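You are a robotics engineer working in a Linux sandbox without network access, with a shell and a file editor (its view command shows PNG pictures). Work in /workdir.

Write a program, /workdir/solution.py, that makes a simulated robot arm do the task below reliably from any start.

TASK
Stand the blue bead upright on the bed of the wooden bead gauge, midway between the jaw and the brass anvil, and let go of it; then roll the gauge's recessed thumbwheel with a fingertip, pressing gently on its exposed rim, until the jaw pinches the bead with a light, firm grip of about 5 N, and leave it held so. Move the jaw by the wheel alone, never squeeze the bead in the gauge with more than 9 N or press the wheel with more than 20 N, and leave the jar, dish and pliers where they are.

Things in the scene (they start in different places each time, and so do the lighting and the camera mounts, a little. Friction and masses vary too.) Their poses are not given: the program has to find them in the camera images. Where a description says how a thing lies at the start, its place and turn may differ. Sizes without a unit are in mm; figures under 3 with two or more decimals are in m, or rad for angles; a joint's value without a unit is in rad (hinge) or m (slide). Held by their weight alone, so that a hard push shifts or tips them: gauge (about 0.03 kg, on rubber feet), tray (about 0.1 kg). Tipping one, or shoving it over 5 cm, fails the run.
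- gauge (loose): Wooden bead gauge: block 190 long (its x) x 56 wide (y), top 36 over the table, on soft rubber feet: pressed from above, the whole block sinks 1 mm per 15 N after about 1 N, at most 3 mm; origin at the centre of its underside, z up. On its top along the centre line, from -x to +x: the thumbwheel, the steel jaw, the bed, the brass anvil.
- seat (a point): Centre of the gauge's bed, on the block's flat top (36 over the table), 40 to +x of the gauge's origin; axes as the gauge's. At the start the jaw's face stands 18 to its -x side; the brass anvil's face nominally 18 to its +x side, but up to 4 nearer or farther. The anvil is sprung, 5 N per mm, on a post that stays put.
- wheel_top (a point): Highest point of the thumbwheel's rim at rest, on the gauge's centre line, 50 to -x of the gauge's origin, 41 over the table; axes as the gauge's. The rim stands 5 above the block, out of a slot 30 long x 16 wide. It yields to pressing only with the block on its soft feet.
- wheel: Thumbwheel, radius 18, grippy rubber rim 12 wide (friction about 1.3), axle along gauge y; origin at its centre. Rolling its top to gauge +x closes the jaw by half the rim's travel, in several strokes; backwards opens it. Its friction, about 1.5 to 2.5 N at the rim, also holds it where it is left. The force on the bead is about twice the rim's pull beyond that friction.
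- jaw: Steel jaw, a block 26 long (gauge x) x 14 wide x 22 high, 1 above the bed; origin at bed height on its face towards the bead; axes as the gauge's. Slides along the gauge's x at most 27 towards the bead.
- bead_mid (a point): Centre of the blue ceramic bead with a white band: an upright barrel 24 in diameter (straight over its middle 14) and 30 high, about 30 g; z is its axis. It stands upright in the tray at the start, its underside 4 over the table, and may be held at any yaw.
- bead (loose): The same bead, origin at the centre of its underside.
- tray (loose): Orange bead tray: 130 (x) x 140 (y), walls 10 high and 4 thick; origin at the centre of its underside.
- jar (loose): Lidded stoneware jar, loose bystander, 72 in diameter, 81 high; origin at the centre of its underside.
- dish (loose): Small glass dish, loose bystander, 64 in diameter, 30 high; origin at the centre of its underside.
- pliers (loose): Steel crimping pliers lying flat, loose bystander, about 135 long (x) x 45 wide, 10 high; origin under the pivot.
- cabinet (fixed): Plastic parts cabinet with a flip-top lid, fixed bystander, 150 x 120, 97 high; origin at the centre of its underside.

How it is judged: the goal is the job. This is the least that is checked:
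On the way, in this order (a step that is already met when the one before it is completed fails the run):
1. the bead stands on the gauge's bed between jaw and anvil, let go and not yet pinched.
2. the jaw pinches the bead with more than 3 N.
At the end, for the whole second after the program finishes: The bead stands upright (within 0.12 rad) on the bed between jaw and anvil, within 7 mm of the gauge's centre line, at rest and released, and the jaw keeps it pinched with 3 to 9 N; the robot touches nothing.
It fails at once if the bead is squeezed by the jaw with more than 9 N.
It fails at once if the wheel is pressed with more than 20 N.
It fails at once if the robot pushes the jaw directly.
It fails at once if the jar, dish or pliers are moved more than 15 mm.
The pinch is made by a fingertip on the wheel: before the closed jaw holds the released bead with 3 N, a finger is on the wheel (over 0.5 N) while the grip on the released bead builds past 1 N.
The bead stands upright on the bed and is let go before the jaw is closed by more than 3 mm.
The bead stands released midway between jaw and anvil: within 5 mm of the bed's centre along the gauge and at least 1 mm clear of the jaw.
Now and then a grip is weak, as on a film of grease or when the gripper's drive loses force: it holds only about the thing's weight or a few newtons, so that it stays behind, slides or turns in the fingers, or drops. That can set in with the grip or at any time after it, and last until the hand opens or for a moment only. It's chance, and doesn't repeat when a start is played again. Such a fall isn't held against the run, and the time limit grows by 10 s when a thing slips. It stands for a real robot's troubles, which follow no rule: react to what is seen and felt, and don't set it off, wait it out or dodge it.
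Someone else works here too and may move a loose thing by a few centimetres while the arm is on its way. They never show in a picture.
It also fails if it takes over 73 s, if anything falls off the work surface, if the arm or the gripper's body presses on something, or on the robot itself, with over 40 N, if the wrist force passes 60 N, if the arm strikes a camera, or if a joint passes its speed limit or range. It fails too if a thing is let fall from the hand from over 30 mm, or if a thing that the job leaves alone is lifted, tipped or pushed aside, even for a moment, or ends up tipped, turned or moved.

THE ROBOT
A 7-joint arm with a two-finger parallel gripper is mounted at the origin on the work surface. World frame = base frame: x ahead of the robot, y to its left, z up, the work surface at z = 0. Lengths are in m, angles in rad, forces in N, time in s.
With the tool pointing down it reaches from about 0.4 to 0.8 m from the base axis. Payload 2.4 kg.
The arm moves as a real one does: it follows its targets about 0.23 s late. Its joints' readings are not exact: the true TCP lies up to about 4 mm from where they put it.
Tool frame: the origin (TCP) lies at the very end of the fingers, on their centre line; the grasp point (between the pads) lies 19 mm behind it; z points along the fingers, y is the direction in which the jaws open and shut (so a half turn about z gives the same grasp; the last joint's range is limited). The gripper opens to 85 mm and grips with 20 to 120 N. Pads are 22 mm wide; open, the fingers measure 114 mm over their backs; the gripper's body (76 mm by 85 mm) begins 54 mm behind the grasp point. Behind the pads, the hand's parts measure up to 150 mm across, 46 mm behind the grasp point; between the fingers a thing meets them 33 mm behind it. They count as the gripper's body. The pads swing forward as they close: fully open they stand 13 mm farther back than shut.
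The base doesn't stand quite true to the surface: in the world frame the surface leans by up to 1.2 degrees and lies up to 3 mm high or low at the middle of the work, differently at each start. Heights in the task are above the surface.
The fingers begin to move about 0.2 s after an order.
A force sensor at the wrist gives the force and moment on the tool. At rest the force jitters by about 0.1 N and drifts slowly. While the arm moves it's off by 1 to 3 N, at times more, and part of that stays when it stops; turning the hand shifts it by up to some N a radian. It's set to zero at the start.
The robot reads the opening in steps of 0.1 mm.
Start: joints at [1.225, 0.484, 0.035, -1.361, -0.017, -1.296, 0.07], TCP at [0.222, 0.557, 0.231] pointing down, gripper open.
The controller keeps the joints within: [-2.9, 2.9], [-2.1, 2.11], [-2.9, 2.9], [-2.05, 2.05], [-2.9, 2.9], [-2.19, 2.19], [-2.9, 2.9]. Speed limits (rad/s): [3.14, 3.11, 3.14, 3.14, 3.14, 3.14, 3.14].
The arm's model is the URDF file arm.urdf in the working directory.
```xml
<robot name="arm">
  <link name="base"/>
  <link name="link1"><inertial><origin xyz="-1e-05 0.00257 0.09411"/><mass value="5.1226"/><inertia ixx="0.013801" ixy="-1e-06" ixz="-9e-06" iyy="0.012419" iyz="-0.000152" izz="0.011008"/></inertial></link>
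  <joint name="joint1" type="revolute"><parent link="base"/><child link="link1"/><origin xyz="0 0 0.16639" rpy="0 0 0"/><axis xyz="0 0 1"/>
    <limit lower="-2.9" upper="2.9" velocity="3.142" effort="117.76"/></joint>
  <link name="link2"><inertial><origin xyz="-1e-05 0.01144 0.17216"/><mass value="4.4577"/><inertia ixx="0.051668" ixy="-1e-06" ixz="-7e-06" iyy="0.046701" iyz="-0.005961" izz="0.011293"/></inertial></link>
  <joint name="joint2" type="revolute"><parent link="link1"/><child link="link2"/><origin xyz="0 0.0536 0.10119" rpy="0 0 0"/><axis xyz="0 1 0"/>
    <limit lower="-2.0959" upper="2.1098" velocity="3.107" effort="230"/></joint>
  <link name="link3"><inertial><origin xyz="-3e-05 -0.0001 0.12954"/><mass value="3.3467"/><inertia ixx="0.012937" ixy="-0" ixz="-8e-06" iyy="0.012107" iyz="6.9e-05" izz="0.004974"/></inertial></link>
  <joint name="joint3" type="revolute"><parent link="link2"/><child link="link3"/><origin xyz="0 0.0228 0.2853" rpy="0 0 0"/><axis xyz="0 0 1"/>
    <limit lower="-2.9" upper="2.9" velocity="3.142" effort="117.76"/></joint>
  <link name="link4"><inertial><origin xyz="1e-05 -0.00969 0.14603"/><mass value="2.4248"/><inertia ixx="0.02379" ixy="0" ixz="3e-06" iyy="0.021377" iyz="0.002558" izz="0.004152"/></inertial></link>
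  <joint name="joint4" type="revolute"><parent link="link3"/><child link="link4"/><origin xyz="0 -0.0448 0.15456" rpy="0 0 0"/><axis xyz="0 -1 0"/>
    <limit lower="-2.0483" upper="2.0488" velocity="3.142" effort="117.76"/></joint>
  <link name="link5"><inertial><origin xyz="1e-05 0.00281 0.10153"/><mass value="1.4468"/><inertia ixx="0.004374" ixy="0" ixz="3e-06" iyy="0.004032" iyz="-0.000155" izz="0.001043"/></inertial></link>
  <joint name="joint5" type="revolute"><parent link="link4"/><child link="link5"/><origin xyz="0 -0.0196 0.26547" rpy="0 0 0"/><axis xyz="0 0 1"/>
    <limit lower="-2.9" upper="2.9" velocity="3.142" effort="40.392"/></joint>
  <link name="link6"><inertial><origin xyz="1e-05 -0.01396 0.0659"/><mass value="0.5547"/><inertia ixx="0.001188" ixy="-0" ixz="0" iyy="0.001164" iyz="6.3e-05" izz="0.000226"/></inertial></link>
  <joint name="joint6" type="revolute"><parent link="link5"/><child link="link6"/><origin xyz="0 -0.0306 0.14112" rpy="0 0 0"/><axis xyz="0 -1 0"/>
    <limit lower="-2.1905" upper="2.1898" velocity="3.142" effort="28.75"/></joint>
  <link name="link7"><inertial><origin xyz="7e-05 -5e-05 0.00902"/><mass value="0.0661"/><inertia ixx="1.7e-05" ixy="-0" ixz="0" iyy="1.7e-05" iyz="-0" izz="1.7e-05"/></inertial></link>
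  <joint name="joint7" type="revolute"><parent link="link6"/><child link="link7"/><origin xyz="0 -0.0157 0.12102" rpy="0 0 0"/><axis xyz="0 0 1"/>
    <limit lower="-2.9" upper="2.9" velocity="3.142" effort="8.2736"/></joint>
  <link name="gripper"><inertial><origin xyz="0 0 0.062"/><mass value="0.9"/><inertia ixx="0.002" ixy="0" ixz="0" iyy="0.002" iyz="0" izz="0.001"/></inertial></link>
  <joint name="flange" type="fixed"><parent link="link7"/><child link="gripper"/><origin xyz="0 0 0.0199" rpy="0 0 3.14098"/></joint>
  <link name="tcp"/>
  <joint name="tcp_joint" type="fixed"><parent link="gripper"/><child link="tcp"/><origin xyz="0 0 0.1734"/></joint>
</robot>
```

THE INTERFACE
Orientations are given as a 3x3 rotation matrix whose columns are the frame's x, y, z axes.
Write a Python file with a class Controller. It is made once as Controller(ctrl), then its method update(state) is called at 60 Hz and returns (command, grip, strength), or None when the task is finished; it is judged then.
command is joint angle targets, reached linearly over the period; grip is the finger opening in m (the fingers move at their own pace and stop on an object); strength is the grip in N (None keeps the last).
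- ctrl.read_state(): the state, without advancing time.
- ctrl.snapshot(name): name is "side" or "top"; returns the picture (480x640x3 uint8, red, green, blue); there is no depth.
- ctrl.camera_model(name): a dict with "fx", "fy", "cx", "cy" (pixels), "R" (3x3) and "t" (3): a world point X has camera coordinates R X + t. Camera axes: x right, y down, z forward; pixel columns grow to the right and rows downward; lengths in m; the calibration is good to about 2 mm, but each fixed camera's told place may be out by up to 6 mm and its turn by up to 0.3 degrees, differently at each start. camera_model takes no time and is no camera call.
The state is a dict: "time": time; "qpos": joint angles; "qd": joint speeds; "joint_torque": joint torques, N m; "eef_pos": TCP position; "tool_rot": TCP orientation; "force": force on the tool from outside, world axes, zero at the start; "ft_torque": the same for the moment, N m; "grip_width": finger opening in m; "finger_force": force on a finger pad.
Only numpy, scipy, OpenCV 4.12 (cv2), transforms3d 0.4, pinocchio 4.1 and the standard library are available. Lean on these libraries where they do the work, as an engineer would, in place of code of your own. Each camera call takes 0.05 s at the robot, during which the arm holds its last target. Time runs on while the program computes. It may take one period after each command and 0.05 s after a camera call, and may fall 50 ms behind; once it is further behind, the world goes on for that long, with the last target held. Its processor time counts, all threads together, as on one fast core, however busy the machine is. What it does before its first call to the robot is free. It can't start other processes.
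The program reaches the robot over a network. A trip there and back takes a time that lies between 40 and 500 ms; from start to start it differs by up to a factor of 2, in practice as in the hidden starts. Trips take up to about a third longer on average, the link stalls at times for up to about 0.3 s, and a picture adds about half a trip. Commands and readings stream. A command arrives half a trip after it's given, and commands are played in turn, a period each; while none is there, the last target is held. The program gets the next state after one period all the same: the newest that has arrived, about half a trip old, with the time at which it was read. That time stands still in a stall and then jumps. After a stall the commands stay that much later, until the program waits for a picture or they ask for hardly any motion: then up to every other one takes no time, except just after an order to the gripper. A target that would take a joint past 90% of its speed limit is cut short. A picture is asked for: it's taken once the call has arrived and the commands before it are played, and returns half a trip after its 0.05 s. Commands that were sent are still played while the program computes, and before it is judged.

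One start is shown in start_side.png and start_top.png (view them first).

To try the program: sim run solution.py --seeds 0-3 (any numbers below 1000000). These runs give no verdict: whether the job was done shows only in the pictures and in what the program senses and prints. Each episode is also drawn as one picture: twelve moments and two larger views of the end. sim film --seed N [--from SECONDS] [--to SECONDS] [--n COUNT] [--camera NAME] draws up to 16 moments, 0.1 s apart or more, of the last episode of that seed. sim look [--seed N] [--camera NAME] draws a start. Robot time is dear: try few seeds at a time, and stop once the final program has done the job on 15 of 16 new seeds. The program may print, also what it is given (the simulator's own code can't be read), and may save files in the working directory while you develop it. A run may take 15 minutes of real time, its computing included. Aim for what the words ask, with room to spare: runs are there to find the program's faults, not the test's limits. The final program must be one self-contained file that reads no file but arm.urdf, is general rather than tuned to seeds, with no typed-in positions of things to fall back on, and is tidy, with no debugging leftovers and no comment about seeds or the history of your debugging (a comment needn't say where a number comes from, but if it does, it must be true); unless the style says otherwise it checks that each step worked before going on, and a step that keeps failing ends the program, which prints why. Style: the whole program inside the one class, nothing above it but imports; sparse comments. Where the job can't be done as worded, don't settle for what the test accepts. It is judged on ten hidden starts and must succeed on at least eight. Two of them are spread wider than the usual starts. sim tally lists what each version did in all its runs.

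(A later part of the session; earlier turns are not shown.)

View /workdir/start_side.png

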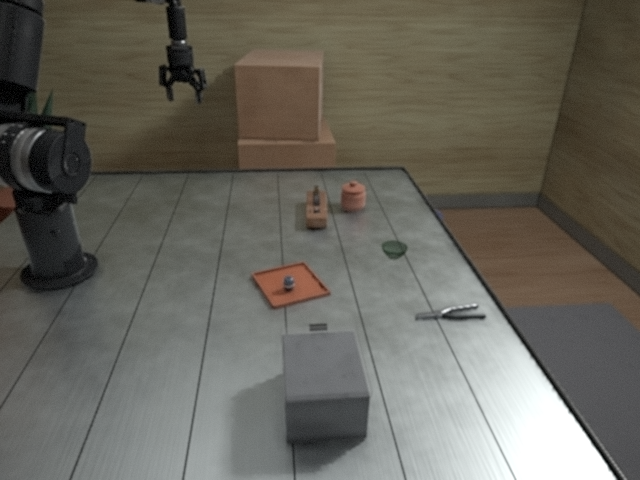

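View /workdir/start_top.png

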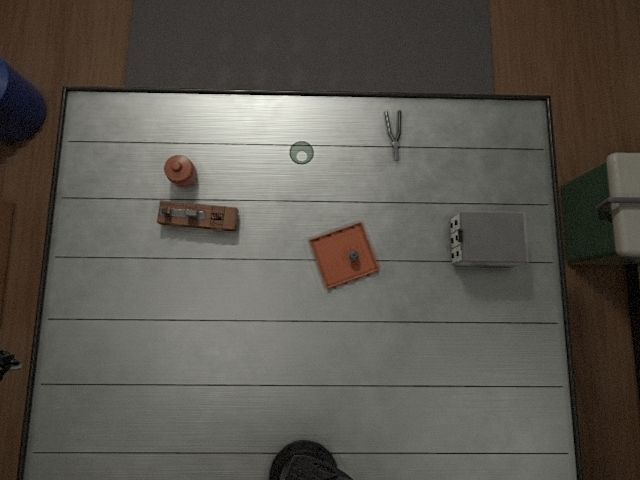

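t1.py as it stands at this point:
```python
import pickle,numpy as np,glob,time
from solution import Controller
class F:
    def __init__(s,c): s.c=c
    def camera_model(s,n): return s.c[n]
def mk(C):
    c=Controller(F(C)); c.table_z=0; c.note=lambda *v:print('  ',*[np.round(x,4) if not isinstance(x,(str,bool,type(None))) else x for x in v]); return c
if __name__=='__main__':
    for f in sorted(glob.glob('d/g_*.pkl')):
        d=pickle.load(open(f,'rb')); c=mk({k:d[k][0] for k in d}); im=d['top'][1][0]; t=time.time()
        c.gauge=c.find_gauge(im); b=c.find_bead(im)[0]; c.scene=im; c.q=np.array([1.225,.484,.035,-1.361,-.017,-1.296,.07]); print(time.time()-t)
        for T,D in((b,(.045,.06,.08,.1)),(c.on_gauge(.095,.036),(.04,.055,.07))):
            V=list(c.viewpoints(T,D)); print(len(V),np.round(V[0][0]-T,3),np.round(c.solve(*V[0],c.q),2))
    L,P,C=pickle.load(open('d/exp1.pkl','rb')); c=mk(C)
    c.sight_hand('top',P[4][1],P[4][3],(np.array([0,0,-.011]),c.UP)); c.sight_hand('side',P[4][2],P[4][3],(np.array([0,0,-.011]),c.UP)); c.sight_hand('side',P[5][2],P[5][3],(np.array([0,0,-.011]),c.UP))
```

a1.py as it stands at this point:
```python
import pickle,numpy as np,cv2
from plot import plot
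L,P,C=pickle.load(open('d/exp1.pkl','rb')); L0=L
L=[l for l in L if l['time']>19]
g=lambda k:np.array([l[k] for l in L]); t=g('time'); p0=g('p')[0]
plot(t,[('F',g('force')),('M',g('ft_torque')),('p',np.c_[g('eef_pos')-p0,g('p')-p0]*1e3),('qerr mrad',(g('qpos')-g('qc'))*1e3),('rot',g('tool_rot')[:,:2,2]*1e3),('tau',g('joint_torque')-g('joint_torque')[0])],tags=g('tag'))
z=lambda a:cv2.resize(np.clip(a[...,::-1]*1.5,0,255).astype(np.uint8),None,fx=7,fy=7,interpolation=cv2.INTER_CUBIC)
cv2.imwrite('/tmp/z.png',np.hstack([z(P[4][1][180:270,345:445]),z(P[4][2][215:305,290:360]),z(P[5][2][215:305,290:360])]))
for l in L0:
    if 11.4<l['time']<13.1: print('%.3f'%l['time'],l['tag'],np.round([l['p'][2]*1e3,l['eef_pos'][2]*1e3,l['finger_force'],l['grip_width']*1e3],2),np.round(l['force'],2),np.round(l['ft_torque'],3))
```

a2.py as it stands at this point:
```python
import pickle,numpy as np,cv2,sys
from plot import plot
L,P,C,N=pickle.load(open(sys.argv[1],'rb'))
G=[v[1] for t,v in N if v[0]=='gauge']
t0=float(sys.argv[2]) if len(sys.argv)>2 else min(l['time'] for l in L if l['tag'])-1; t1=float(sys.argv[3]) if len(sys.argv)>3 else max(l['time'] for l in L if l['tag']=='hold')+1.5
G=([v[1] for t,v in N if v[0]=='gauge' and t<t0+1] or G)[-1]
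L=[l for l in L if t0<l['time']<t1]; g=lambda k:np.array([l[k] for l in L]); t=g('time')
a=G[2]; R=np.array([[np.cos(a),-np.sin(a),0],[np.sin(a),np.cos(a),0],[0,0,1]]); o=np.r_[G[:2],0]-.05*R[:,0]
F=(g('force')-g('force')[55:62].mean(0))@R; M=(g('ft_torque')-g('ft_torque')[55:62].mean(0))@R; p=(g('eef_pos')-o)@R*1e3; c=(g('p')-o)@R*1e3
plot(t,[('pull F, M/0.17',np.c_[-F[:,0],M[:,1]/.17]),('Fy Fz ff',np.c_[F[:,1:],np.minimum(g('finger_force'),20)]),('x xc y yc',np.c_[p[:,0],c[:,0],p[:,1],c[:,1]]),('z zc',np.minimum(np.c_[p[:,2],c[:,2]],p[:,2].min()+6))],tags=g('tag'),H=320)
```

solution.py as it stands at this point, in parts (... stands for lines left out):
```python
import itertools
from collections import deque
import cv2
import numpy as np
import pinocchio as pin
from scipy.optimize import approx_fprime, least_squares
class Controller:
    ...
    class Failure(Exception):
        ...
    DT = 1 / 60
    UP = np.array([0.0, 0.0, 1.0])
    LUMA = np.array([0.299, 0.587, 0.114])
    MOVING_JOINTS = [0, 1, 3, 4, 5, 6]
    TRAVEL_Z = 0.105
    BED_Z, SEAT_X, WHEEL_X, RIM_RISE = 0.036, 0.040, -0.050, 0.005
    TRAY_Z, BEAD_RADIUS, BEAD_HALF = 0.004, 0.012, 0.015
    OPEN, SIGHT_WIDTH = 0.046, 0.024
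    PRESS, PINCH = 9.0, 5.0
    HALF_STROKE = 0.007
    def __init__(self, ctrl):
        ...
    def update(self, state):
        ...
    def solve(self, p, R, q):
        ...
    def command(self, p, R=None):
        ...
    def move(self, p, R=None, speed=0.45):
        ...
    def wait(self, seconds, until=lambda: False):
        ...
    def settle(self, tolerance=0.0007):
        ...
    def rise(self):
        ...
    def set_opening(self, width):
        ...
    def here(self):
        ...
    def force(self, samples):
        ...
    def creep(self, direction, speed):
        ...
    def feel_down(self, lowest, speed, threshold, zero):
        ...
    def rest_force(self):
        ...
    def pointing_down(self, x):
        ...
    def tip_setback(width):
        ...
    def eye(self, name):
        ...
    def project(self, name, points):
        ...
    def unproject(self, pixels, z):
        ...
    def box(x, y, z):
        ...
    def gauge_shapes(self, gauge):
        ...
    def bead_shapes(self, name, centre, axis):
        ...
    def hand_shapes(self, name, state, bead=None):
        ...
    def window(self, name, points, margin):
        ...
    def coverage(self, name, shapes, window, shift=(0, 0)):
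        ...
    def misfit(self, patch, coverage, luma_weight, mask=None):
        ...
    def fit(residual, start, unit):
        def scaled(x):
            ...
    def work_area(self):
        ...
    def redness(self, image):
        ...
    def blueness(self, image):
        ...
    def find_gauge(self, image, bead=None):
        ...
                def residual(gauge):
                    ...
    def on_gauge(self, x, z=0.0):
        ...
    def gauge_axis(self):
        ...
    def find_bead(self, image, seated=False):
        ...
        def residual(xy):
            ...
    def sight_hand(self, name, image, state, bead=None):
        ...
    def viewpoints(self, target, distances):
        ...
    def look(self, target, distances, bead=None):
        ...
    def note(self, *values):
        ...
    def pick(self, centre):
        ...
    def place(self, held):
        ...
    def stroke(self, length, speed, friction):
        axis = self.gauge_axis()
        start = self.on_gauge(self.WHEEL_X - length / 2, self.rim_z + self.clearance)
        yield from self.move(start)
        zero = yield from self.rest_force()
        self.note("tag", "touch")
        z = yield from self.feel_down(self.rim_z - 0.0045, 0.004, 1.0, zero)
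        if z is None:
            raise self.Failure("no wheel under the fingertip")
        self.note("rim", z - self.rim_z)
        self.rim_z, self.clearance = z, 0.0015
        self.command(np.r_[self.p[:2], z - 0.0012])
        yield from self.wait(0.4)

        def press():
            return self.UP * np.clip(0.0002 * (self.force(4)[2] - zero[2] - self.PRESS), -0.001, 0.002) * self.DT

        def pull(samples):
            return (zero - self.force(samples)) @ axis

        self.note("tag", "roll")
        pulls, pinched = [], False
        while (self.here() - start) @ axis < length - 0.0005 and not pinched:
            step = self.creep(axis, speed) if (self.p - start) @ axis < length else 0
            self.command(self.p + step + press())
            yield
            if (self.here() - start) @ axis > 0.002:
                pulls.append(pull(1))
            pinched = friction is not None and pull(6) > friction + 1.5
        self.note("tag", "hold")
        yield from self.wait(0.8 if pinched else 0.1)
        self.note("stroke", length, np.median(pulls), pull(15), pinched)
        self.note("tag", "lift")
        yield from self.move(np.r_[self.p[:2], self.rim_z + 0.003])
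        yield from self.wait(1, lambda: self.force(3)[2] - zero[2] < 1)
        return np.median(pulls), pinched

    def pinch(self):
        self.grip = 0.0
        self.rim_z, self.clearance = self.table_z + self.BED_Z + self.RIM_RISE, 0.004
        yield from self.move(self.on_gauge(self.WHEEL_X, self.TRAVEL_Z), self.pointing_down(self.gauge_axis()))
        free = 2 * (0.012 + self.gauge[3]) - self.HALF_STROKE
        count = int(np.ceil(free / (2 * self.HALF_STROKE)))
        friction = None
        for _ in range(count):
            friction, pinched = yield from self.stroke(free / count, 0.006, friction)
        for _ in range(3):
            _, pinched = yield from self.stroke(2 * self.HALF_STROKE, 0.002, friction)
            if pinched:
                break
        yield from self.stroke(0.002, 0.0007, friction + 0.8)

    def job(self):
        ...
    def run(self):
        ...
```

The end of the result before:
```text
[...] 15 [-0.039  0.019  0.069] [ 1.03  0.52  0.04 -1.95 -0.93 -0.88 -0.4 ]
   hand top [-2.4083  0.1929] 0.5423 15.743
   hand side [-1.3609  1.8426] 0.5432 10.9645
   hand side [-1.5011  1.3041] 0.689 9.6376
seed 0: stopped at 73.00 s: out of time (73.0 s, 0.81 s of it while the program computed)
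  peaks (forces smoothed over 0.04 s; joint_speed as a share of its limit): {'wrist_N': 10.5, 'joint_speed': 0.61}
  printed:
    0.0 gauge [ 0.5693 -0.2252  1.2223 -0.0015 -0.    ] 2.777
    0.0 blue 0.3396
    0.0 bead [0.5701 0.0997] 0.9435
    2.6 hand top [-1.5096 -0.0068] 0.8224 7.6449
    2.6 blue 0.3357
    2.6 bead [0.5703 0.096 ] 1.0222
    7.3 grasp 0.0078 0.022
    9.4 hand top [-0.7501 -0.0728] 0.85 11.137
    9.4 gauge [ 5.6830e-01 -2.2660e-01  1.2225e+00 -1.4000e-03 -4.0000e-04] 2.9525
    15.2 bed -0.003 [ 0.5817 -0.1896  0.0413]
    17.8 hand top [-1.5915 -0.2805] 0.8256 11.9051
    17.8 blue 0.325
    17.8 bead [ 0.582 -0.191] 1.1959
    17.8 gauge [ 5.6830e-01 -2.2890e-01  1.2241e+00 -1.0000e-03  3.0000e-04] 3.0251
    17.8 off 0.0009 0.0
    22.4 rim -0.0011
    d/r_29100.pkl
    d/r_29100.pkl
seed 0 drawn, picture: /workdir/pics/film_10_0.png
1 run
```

```bash
cd /workdir; python3 a2.py d/r_29100.pkl 19.5 32 2>&1 | tail -3 || true; sed -i "s/max(l\['time'\] for l in L if l\['tag'\]=='hold')/max(l['time'] for l in L if l['tag'] in('hold','roll'))/" a2.py
cat > a3.py <<'E'
import pickle,numpy as np,cv2,sys
from t1 import mk
rows=[]
for f in sys.argv[1:]:
    L,P,C,N=pickle.load(open(f,'rb')); c=mk(C); r=[]
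    for n,im,st,sh in P[1:9]:
        u=c.project(n,st['eef_pos']); a=cv2.getRectSubPix(im,(60,60),tuple(np.round(u)))
        r.append(cv2.resize(np.clip(a[...,::-1]*1.4,0,255).astype(np.uint8),None,fx=4,fy=4,interpolation=cv2.INTER_CUBIC))
    rows.append(np.hstack(r+[r[0]*0]*(8-len(r))))
cv2.imwrite('/tmp/z.png',np.vstack(rows))
E
python3 a3.py d/r_29100.pkl
```

View /tmp/p.png

View /tmp/z.png

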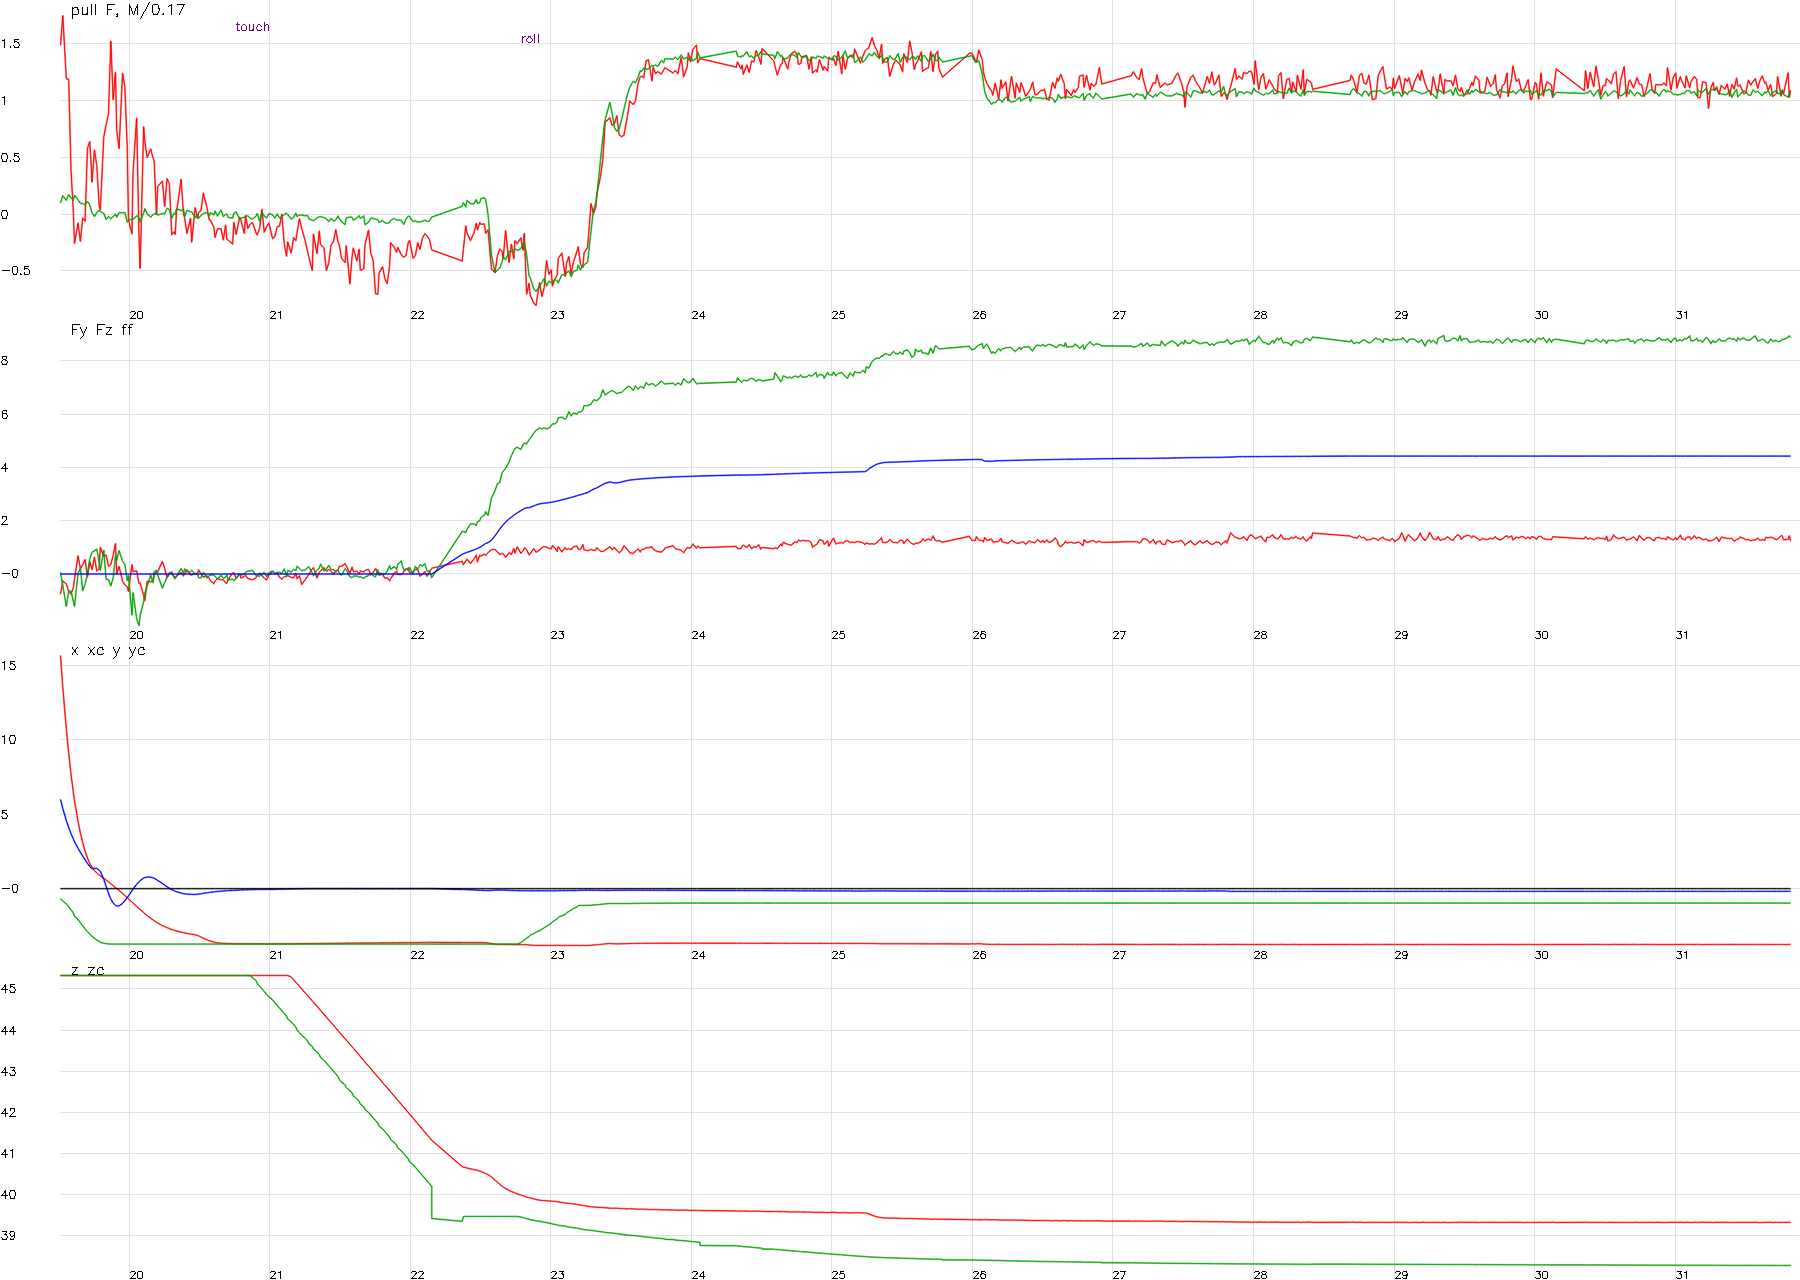

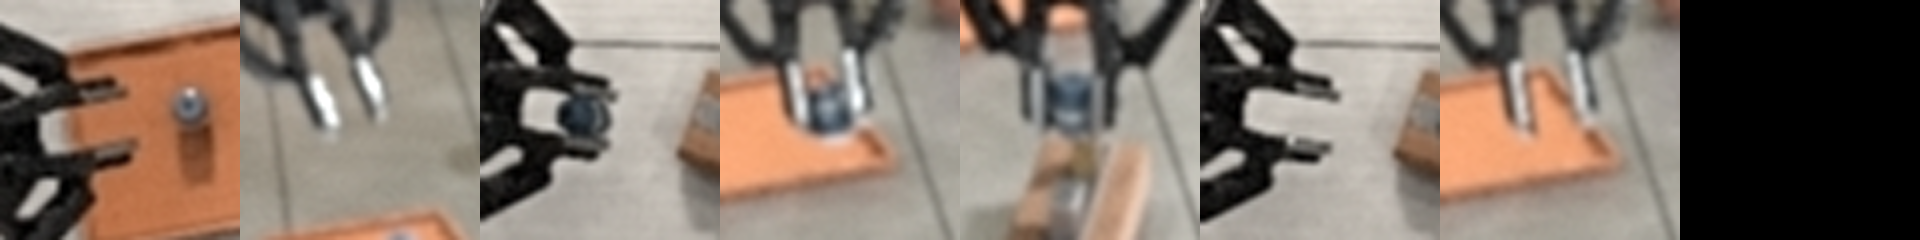

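```bash
cd /workdir; python3 - <<'E'
s=open('solution.py').read()
s=s.replace('z - 0.0012])','z - 0.002])').replace('0.0002 * (self.force(4)','0.0003 * (self.force(4)')
s=s.replace('''            step = self.creep(axis, speed) if (self.p - start) @ axis < length else 0
''','''            if (self.p - self.here()) @ axis > 0.018:
                raise self.Failure("the wheel does not turn")
            step = axis * speed * self.DT
''').replace('length - 0.0005 and','length - 0.001 and').replace('friction + 1.5','friction + 2.0')
s=s.replace('''        self.note("tag", "hold")
''','''        self.note("tag", "hold")
        self.command(self.p - axis * (0.002 + 0.35 * speed))
''').replace('self.move(np.r_[self.p[:2], self.rim_z + 0.003])','self.move(np.r_[self.here()[:2], self.rim_z + 0.003])')
s=s.replace('self.HALF_STROKE, 0.002, friction','self.HALF_STROKE, 0.003, friction').replace('self.stroke(0.002, 0.0007, friction + 0.8)','self.stroke(0.004, 0.002, friction + 1.0)').replace('self.here() - start) @ axis > 0.002','self.here() - start) @ axis > 0.001')
open('solution.py','w').write(s)
E
cat solution.py wrap.txt > dev.py; sim run dev.py --seeds 0; python3 a2.py d/r_29100.pkl
```

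View /tmp/p.png

```text
seed 0: ran (32.03 s, 0.7 s of it while the program computed)
  peaks (forces smoothed over 0.04 s; joint_speed as a share of its limit): {'wrist_N': 16.37, 'joint_speed': 0.61}
  printed:
    Traceback (most recent call last):
    numpy._core._exceptions._UFuncOutputCastingError: Cannot cast ufunc 'multiply' output from dtype('float64') to dtype('bool') with casting rule 'same_kind'
    
    During handling of the above exception, another exception occurred:
    
    Traceback (most recent call last):
      File "/workdir/dev.py", line 478, in update
        try: r=super().update(st)
               ~~~~~~~~~~~~~~^^^^
      File "/workdir/dev.py", line 42, in update
        next(self.task)
        ~~~~^^^^^^^^^^^
      File "/workdir/dev.py", line 458, in run
        yield from self.job()
      File "/workdir/dev.py", line 451, in job
        yield from self.pinch()
      File "/workdir/dev.py", line 427, in pinch
        friction, pinched = yield from self.stroke(free / count, 0.006, friction)
                            ^^^^^^^^^^^^^^^^^^^^^^^^^^^^^^^^^^^^^^^^^^^^^^^^^^^^^
      File "/workdir/dev.py", line 413, in stroke
        self.note("stroke", length, np.median(pulls), pull(15), pinched)
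        ~~~~~~~~~^^^^^^^^^^^^^^^^^^^^^^^^^^^^^^^^^^^^^^^^^^^^^^^^^^^^^^^
      File "/workdir/dev.py", line 476, in note
        s.N.append((s.state['time'],v)); print('%.1f'%s.state['time'],*[np.round(x,4) if not isinstance(x,(str,bool,type(None))) else x for x in v])
                                                                        ~~~~~~~~^^^^^
    numpy._core._exceptions._UFuncOutputCastingError: Cannot cast ufunc 'multiply' output from dtype('float64') to dtype('bool') with casting rule 'same_kind'
    0.0 gauge [ 0.5693 -0.2252  1.2223 -0.0015 -0.    ] 2.777
    0.0 blue 0.3396
    0.0 bead [0.5701 0.0997] 0.9435
    2.5 hand top [-1.6197  0.0126] 0.803 7.9151
    2.5 blue 0.3356
    2.5 bead [0.5703 0.0957] 1.061
    7.3 grasp 0.0078 0.022
    9.4 hand top [-0.8579 -0.1266] 0.8535 11.1573
    9.4 gauge [ 5.6810e-01 -2.2680e-01  1.2225e+00 -1.4000e-03 -3.0000e-04] 2.9524
    15.3 bed -0.003 [ 0.5816 -0.1899  0.0412]
    17.9 hand top [-1.5924 -0.2679] 0.8322 11.9412
    17.9 blue 0.3255
    17.9 bead [ 0.5821 -0.1921] 1.21
    17.9 gauge [ 5.6840e-01 -2.2900e-01  1.2243e+00 -1.0000e-03  6.0000e-04] 3.0333
    17.9 off -0.0001 -0.0004
    22.6 rim -0.001
    25.5 stroke 0.0075 4.4139 3.1606 False
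    27.9 rim 0.0
    Traceback (most recent call last):
    numpy._core._exceptions._UFuncOutputCastingError: Cannot cast ufunc 'multiply' output from dtype('float64') to dtype('bool') with casting rule 'same_kind'
    
    During handling of the above exception, another exception occurred:
    
    Traceback (most recent call last):
      File "/workdir/dev.py", line 478, in update
        try: r=super().update(st)
               ~~~~~~~~~~~~~~^^^^
      File "/workdir/dev.py", line 42, in update
        next(self.task)
        ~~~~^^^^^^^^^^^
      File "/workdir/dev.py", line 458, in run
        yield from self.job()
      File "/workdir/dev.py", line 451, in job
        yield from self.pinch()
      File "/workdir/dev.py", line 427, in pinch
        friction, pinched = yield from self.stroke(free / count, 0.006, friction)
                            ^^^^^^^^^^^^^^^^^^^^^^^^^^^^^^^^^^^^^^^^^^^^^^^^^^^^^
      File "/workdir/dev.py", line 413, in stroke
        self.note("stroke", length, np.median(pulls), pull(15), pinched)
        ~~~~~~~~~^^^^^^^^^^^^^^^^^^^^^^^^^^^^^^^^^^^^^^^^^^^^^^^^^^^^^^^
      File "/workdir/dev.py", line 476, in note
        s.N.append((s.state['time'],v)); print('%.1f'%s.state['time'],*[np.round(x,4) if not isinstance(x,(str,bool,type(None))) else x for x in v])
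                                                                        ~~~~~~~~^^^^^
    numpy._core._exceptions._UFuncOutputCastingError: Cannot cast ufunc 'multiply' output from dtype('float64') to dtype('bool') with casting rule 'same_kind'
    
    d/r_29100.pkl
seed 0 drawn, picture: /workdir/pics/film_11_0.png
1 run
```

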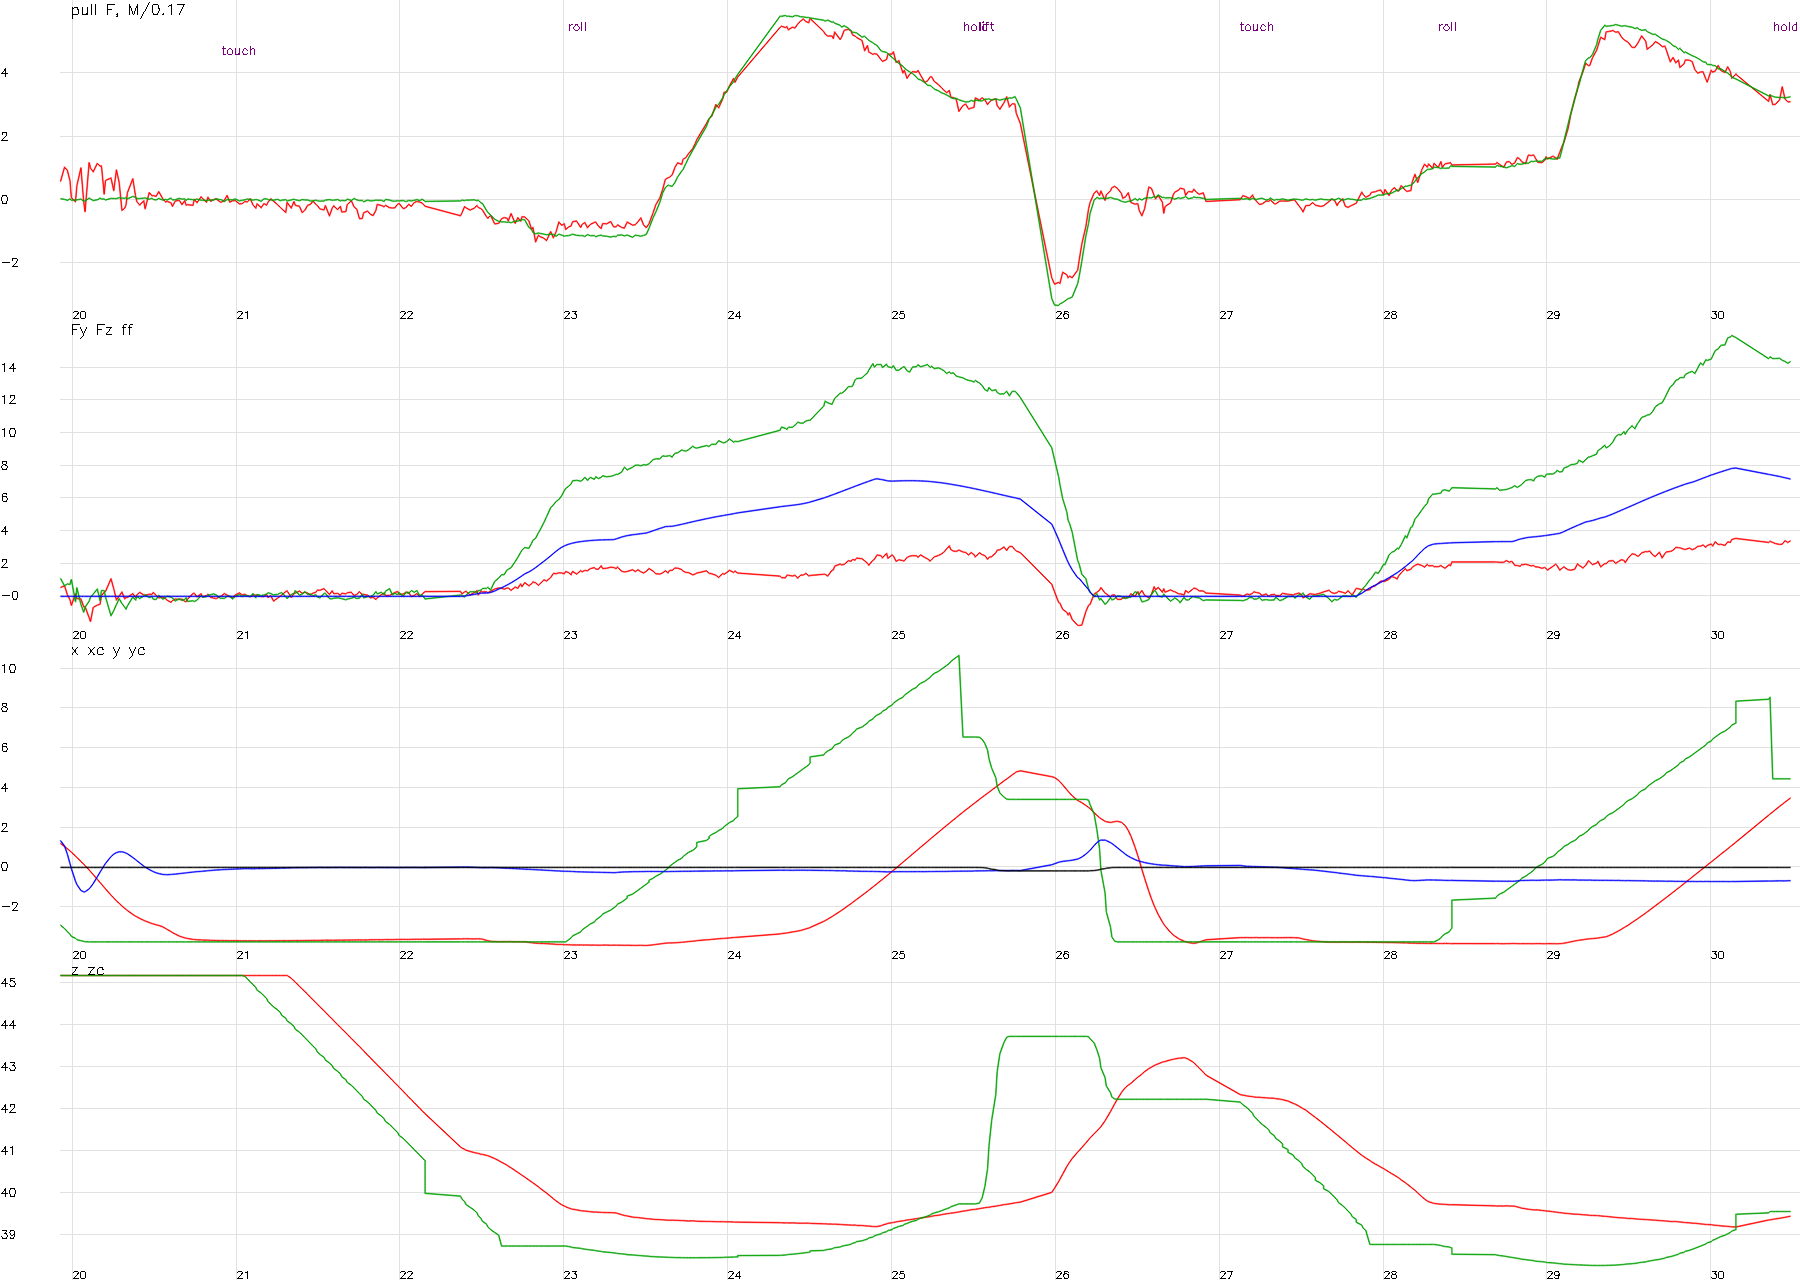

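```bash
cd /workdir; sed -i 's/(str,bool,type(None))/(str,bool,np.bool_,type(None))/; s/traceback.print_exc(); //' wrap.txt t1.py; cat > a4.py <<'E'
import pickle,numpy as np,sys
L,P,C,N=pickle.load(open(sys.argv[1],'rb'))
G=[v[1] for t,v in N if v[0]=='gauge'][-1]
L=[l for l in L if 21<l['time']]; g=lambda k:np.array([l[k] for l in L]); t=g('time')
a=G[2]; R=np.array([[np.cos(a),-np.sin(a),0],[np.sin(a),np.cos(a),0],[0,0,1]]); o=np.r_[G[:2],0]-.05*R[:,0]
F=(g('force')-g('force')[:50].mean(0))@R; M=(g('ft_torque')-g('ft_torque')[:50].mean(0))@R; p=(g('eef_pos')-o)@R*1e3
k=F[:,2]>2
for nm,A,y in(('y',np.c_[-F[:,0],-F[:,2],F[:,2]*p[:,0]/1e3],M[:,1]),('x',np.c_[F[:,1],F[:,2]],M[:,0])):
    c=np.linalg.lstsq(A[k],y[k],rcond=None)[0]; print(nm,c,np.std(A[k]@c-y[k]))
for i in range(60,len(t),8): print('%.2f'%t[i],np.round(p[i],2),np.round(F[i-3:i+4].mean(0),2),np.round(M[i-3:i+4].mean(0),3),round(L[i]['finger_force'],2),L[i]['grip_width'])
E
python3 a4.py d/r_29100.pkl; sim film --seed 0 --from 22 --to 26 --n 4 --camera side
```

```text
y [0.19350896 0.00913271 0.65150493] 0.033009048935431946
x [0.17391022 0.00170798] 0.029473033024038718
22.02 [-3.62 -0.   42.42] [-0.03  0.05  0.15] [ 0.003 -0.004  0.   ] 0.0 0.0
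22.15 [-3.61 -0.   41.88] [-0.08  0.07 -0.06] [ 0.001 -0.003 -0.002] 0.0 0.0
22.15 [-3.61 -0.   41.88] [-0.03  0.16 -0.19] [-0.002 -0.007 -0.004] 0.0 0.0
22.40 [-3.590e+00  2.000e-02  4.101e+01] [0.08 0.11 0.1 ] [ 0.005 -0.001  0.   ] 0.03 0.0
22.53 [-3.680e+00 -1.000e-02  4.088e+01] [0.3  0.2  0.58] [ 0.02  -0.064  0.001] 0.22 0.0
22.68 [-3.73 -0.05 40.59] [0.38 0.39 1.9 ] [ 0.057 -0.116  0.005] 0.83 -0.0
22.81 [-3.79 -0.11 40.23] [0.72 0.64 3.4 ] [ 0.12  -0.16   0.004] 1.65 -0.0
22.95 [-3.87 -0.17 39.8 ] [0.74 1.17 5.71] [ 0.196 -0.187  0.007] 2.76 -0.0
23.07 [-3.9  -0.21 39.59] [0.55 1.34 6.99] [ 0.248 -0.189  0.012] 3.31 -0.0
23.21 [-3.91 -0.24 39.53] [0.55 1.59 7.24] [ 0.29  -0.192  0.014] 3.45 -0.0
23.35 [-3.91 -0.23 39.47] [0.58 1.48 7.58] [ 0.283 -0.191  0.016] 3.63 -0.0
23.48 [-3.92 -0.21 39.39] [0.52 1.44 8.01] [ 0.26  -0.179  0.011] 3.86 -0.0
23.62 [-3.81 -0.21 39.35] [-0.67  1.35  8.49] [0.268 0.038 0.013] 4.27 -0.0
23.74 [-3.74 -0.19 39.33] [-1.62  1.37  8.93] [0.256 0.204 0.011] 4.47 -0.0
23.88 [-3.63 -0.18 39.31] [-2.66  1.28  9.15] [0.251 0.405 0.008] 4.78 -0.0
24.01 [-3.54 -0.17 39.3 ] [-3.81  1.33  9.43] [0.238 0.611 0.006] 5.01 -0.0
24.06 [-3.51 -0.16 39.3 ] [-4.11  1.29  9.43] [0.234 0.676 0.004] 5.11 -0.0
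24.06 [-3.51 -0.16 39.3 ] [-4.57  1.22  9.65] [0.227 0.765 0.004] 5.11 -0.0
24.41 [-3.22 -0.14 39.28] [-5.75  1.13 10.42] [0.216 0.988 0.003] 5.59 -0.0
24.50 [-3.02 -0.14 39.27] [-5.81  1.16 11.02] [0.231 0.975 0.004] 5.77 -0.0
24.68 [-2.21 -0.17 39.24] [-5.45  1.74 12.24] [0.283 0.943 0.005] 6.39 -0.0
24.82 [-1.4  -0.19 39.22] [-5.2   2.04 13.36] [0.334 0.883 0.007] 6.89 -0.0
24.94 [-0.6  -0.21 39.22] [-4.75  2.31 14.05] [0.389 0.803 0.01 ] 7.14 -0.0
25.07 [ 0.32 -0.21 39.33] [-4.33  2.16 13.86] [0.411 0.712 0.011] 7.07 -0.0
25.22 [ 1.31 -0.2  39.42] [-4.09  2.21 14.03] [0.444 0.624 0.011] 7.04 -0.0
25.35 [ 2.22 -0.19 39.5 ] [-3.59  2.67 13.66] [0.468 0.559 0.014] 6.88 -0.0
25.48 [ 3.11 -0.18 39.59] [-3.24  2.47 13.16] [0.482 0.532 0.011] 6.63 -0.0
25.61 [ 3.89 -0.16 39.66] [-3.29  2.43 12.54] [0.481 0.541 0.011] 6.35 -0.0
25.75 [ 4.75 -0.15 39.76] [-3.06  2.71 12.35] [0.483 0.533 0.007] 6.03 -0.0
25.78 [ 4.86 -0.15 39.77] [-2.64  2.54 12.12] [0.492 0.495 0.004] 5.95 -0.0
26.02 [ 4.38  0.26 40.26] [1.58 0.03 7.81] [-0.027 -0.401  0.001] 3.48 -0.0
26.14 [ 3.33  0.45 41.  ] [ 1.42 -1.45  2.17] [-0.256 -0.365 -0.003] 1.11 0.0
26.27 [ 2.45  1.37 41.57] [-0.42  0.1  -0.21] [ 0.003  0.009 -0.   ] 0.0 0.0
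26.41 [ 2.22  0.77 42.43] [-0.41 -0.19 -0.1 ] [-0.001 -0.004  0.002] 0.0 0.0
26.54 [-0.54  0.25 42.89] [-0.18  0.08 -0.05] [0.003 0.009 0.002] 0.0 0.0
26.67 [-2.94  0.11 43.13] [-0.19  0.22 -0.1 ] [ 0.003  0.014 -0.001] 0.0 0.0
26.81 [-3.770e+00  4.000e-02  4.318e+01] [-0.5   0.18 -0.18] [-0.001  0.013  0.001] 0.0 0.0
26.92 [-3.63  0.08 42.8 ] [-0.22  0.09 -0.26] [-0.003  0.005 -0.003] 0.0 0.0
26.92 [-3.63  0.08 42.8 ] [-0.18  0.05 -0.26] [-0.004  0.005 -0.003] 0.0 0.0
27.21 [-3.53  0.05 42.28] [-0.23  0.04 -0.18] [-0.005  0.007 -0.001] 0.0 0.0
27.34 [-3.530e+00  1.000e-02  4.224e+01] [-0.17 -0.04 -0.24] [-0.003  0.005 -0.002] 0.0 0.0
27.48 [-3.54 -0.08 42.06] [-0.07 -0.06  0.  ] [-0.002  0.003  0.002] 0.0 0.0
27.62 [-3.73 -0.17 41.7 ] [-0.08  0.08  0.  ] [0.004 0.003 0.001] 0.0 0.0
27.75 [-3.75 -0.3  41.27] [-0.1   0.1  -0.11] [0.001 0.005 0.002] 0.0 0.0
27.88 [-3.75 -0.42 40.87] [-0.32  0.32  0.47] [0.038 0.005 0.002] 0.25 0.0
28.01 [-3.77 -0.51 40.55] [-0.5   0.87  2.1 ] [0.143 0.034 0.008] 1.0 -0.0
28.14 [-3.79 -0.63 40.21] [-0.65  1.48  3.76] [0.268 0.076 0.012] 1.9 -0.0
28.27 [-3.82 -0.63 39.78] [-1.29  1.72  5.86] [0.285 0.164 0.011] 3.1 -0.0
28.41 [-3.83 -0.65 39.71] [-1.34  1.82  6.52] [0.314 0.178 0.009] 3.27 -0.0
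28.42 [-3.83 -0.65 39.71] [-1.33  1.97  6.61] [0.314 0.181 0.006] 3.28 -0.0
28.68 [-3.83 -0.69 39.68] [-1.34  1.96  6.56] [0.341 0.181 0.01 ] 3.35 -0.0
28.82 [-3.83 -0.67 39.66] [-1.44  1.83  6.73] [0.34  0.19  0.013] 3.45 -0.0
28.94 [-3.83 -0.64 39.59] [-1.53  1.66  7.24] [0.313 0.212 0.013] 3.67 -0.0
29.07 [-3.83 -0.62 39.52] [-1.83  1.65  7.65] [0.306 0.271 0.013] 3.86 -0.0
29.22 [-3.63 -0.63 39.47] [-4.12  1.79  8.27] [0.332 0.677 0.013] 4.48 -0.0
29.35 [-3.49 -0.64 39.43] [-5.34  1.91  9.05] [0.347 0.909 0.01 ] 4.86 -0.0
29.48 [-2.98 -0.66 39.39] [-5.26  2.17 10.05] [0.381 0.933 0.01 ] 5.37 -0.0
29.61 [-2.24 -0.68 39.36] [-5.18  2.49 11.07] [0.428 0.905 0.013] 5.96 -0.0
29.75 [-1.35 -0.69 39.31] [-4.81  2.61 12.61] [0.475 0.842 0.013] 6.53 -0.0
29.88 [-0.48 -0.7  39.27] [-4.47  2.81 13.71] [0.52  0.777 0.015] 6.99 -0.0
30.01 [ 0.33 -0.71 39.23] [-4.24  3.02 14.77] [0.561 0.722 0.017] 7.45 -0.0
30.15 [ 1.27 -0.7  39.18] [-4.23  3.33 15.81] [0.599 0.66  0.015] 7.85 -0.0
30.15 [ 1.27 -0.7  39.18] [-4.2   3.41 15.79] [0.602 0.651 0.015] 7.85 -0.0
30.42 [ 3.07 -0.67 39.39] [-3.42  3.15 14.44] [0.638 0.554 0.017] 7.33 -0.0
picture: /workdir/pics/part_0_0.png
```

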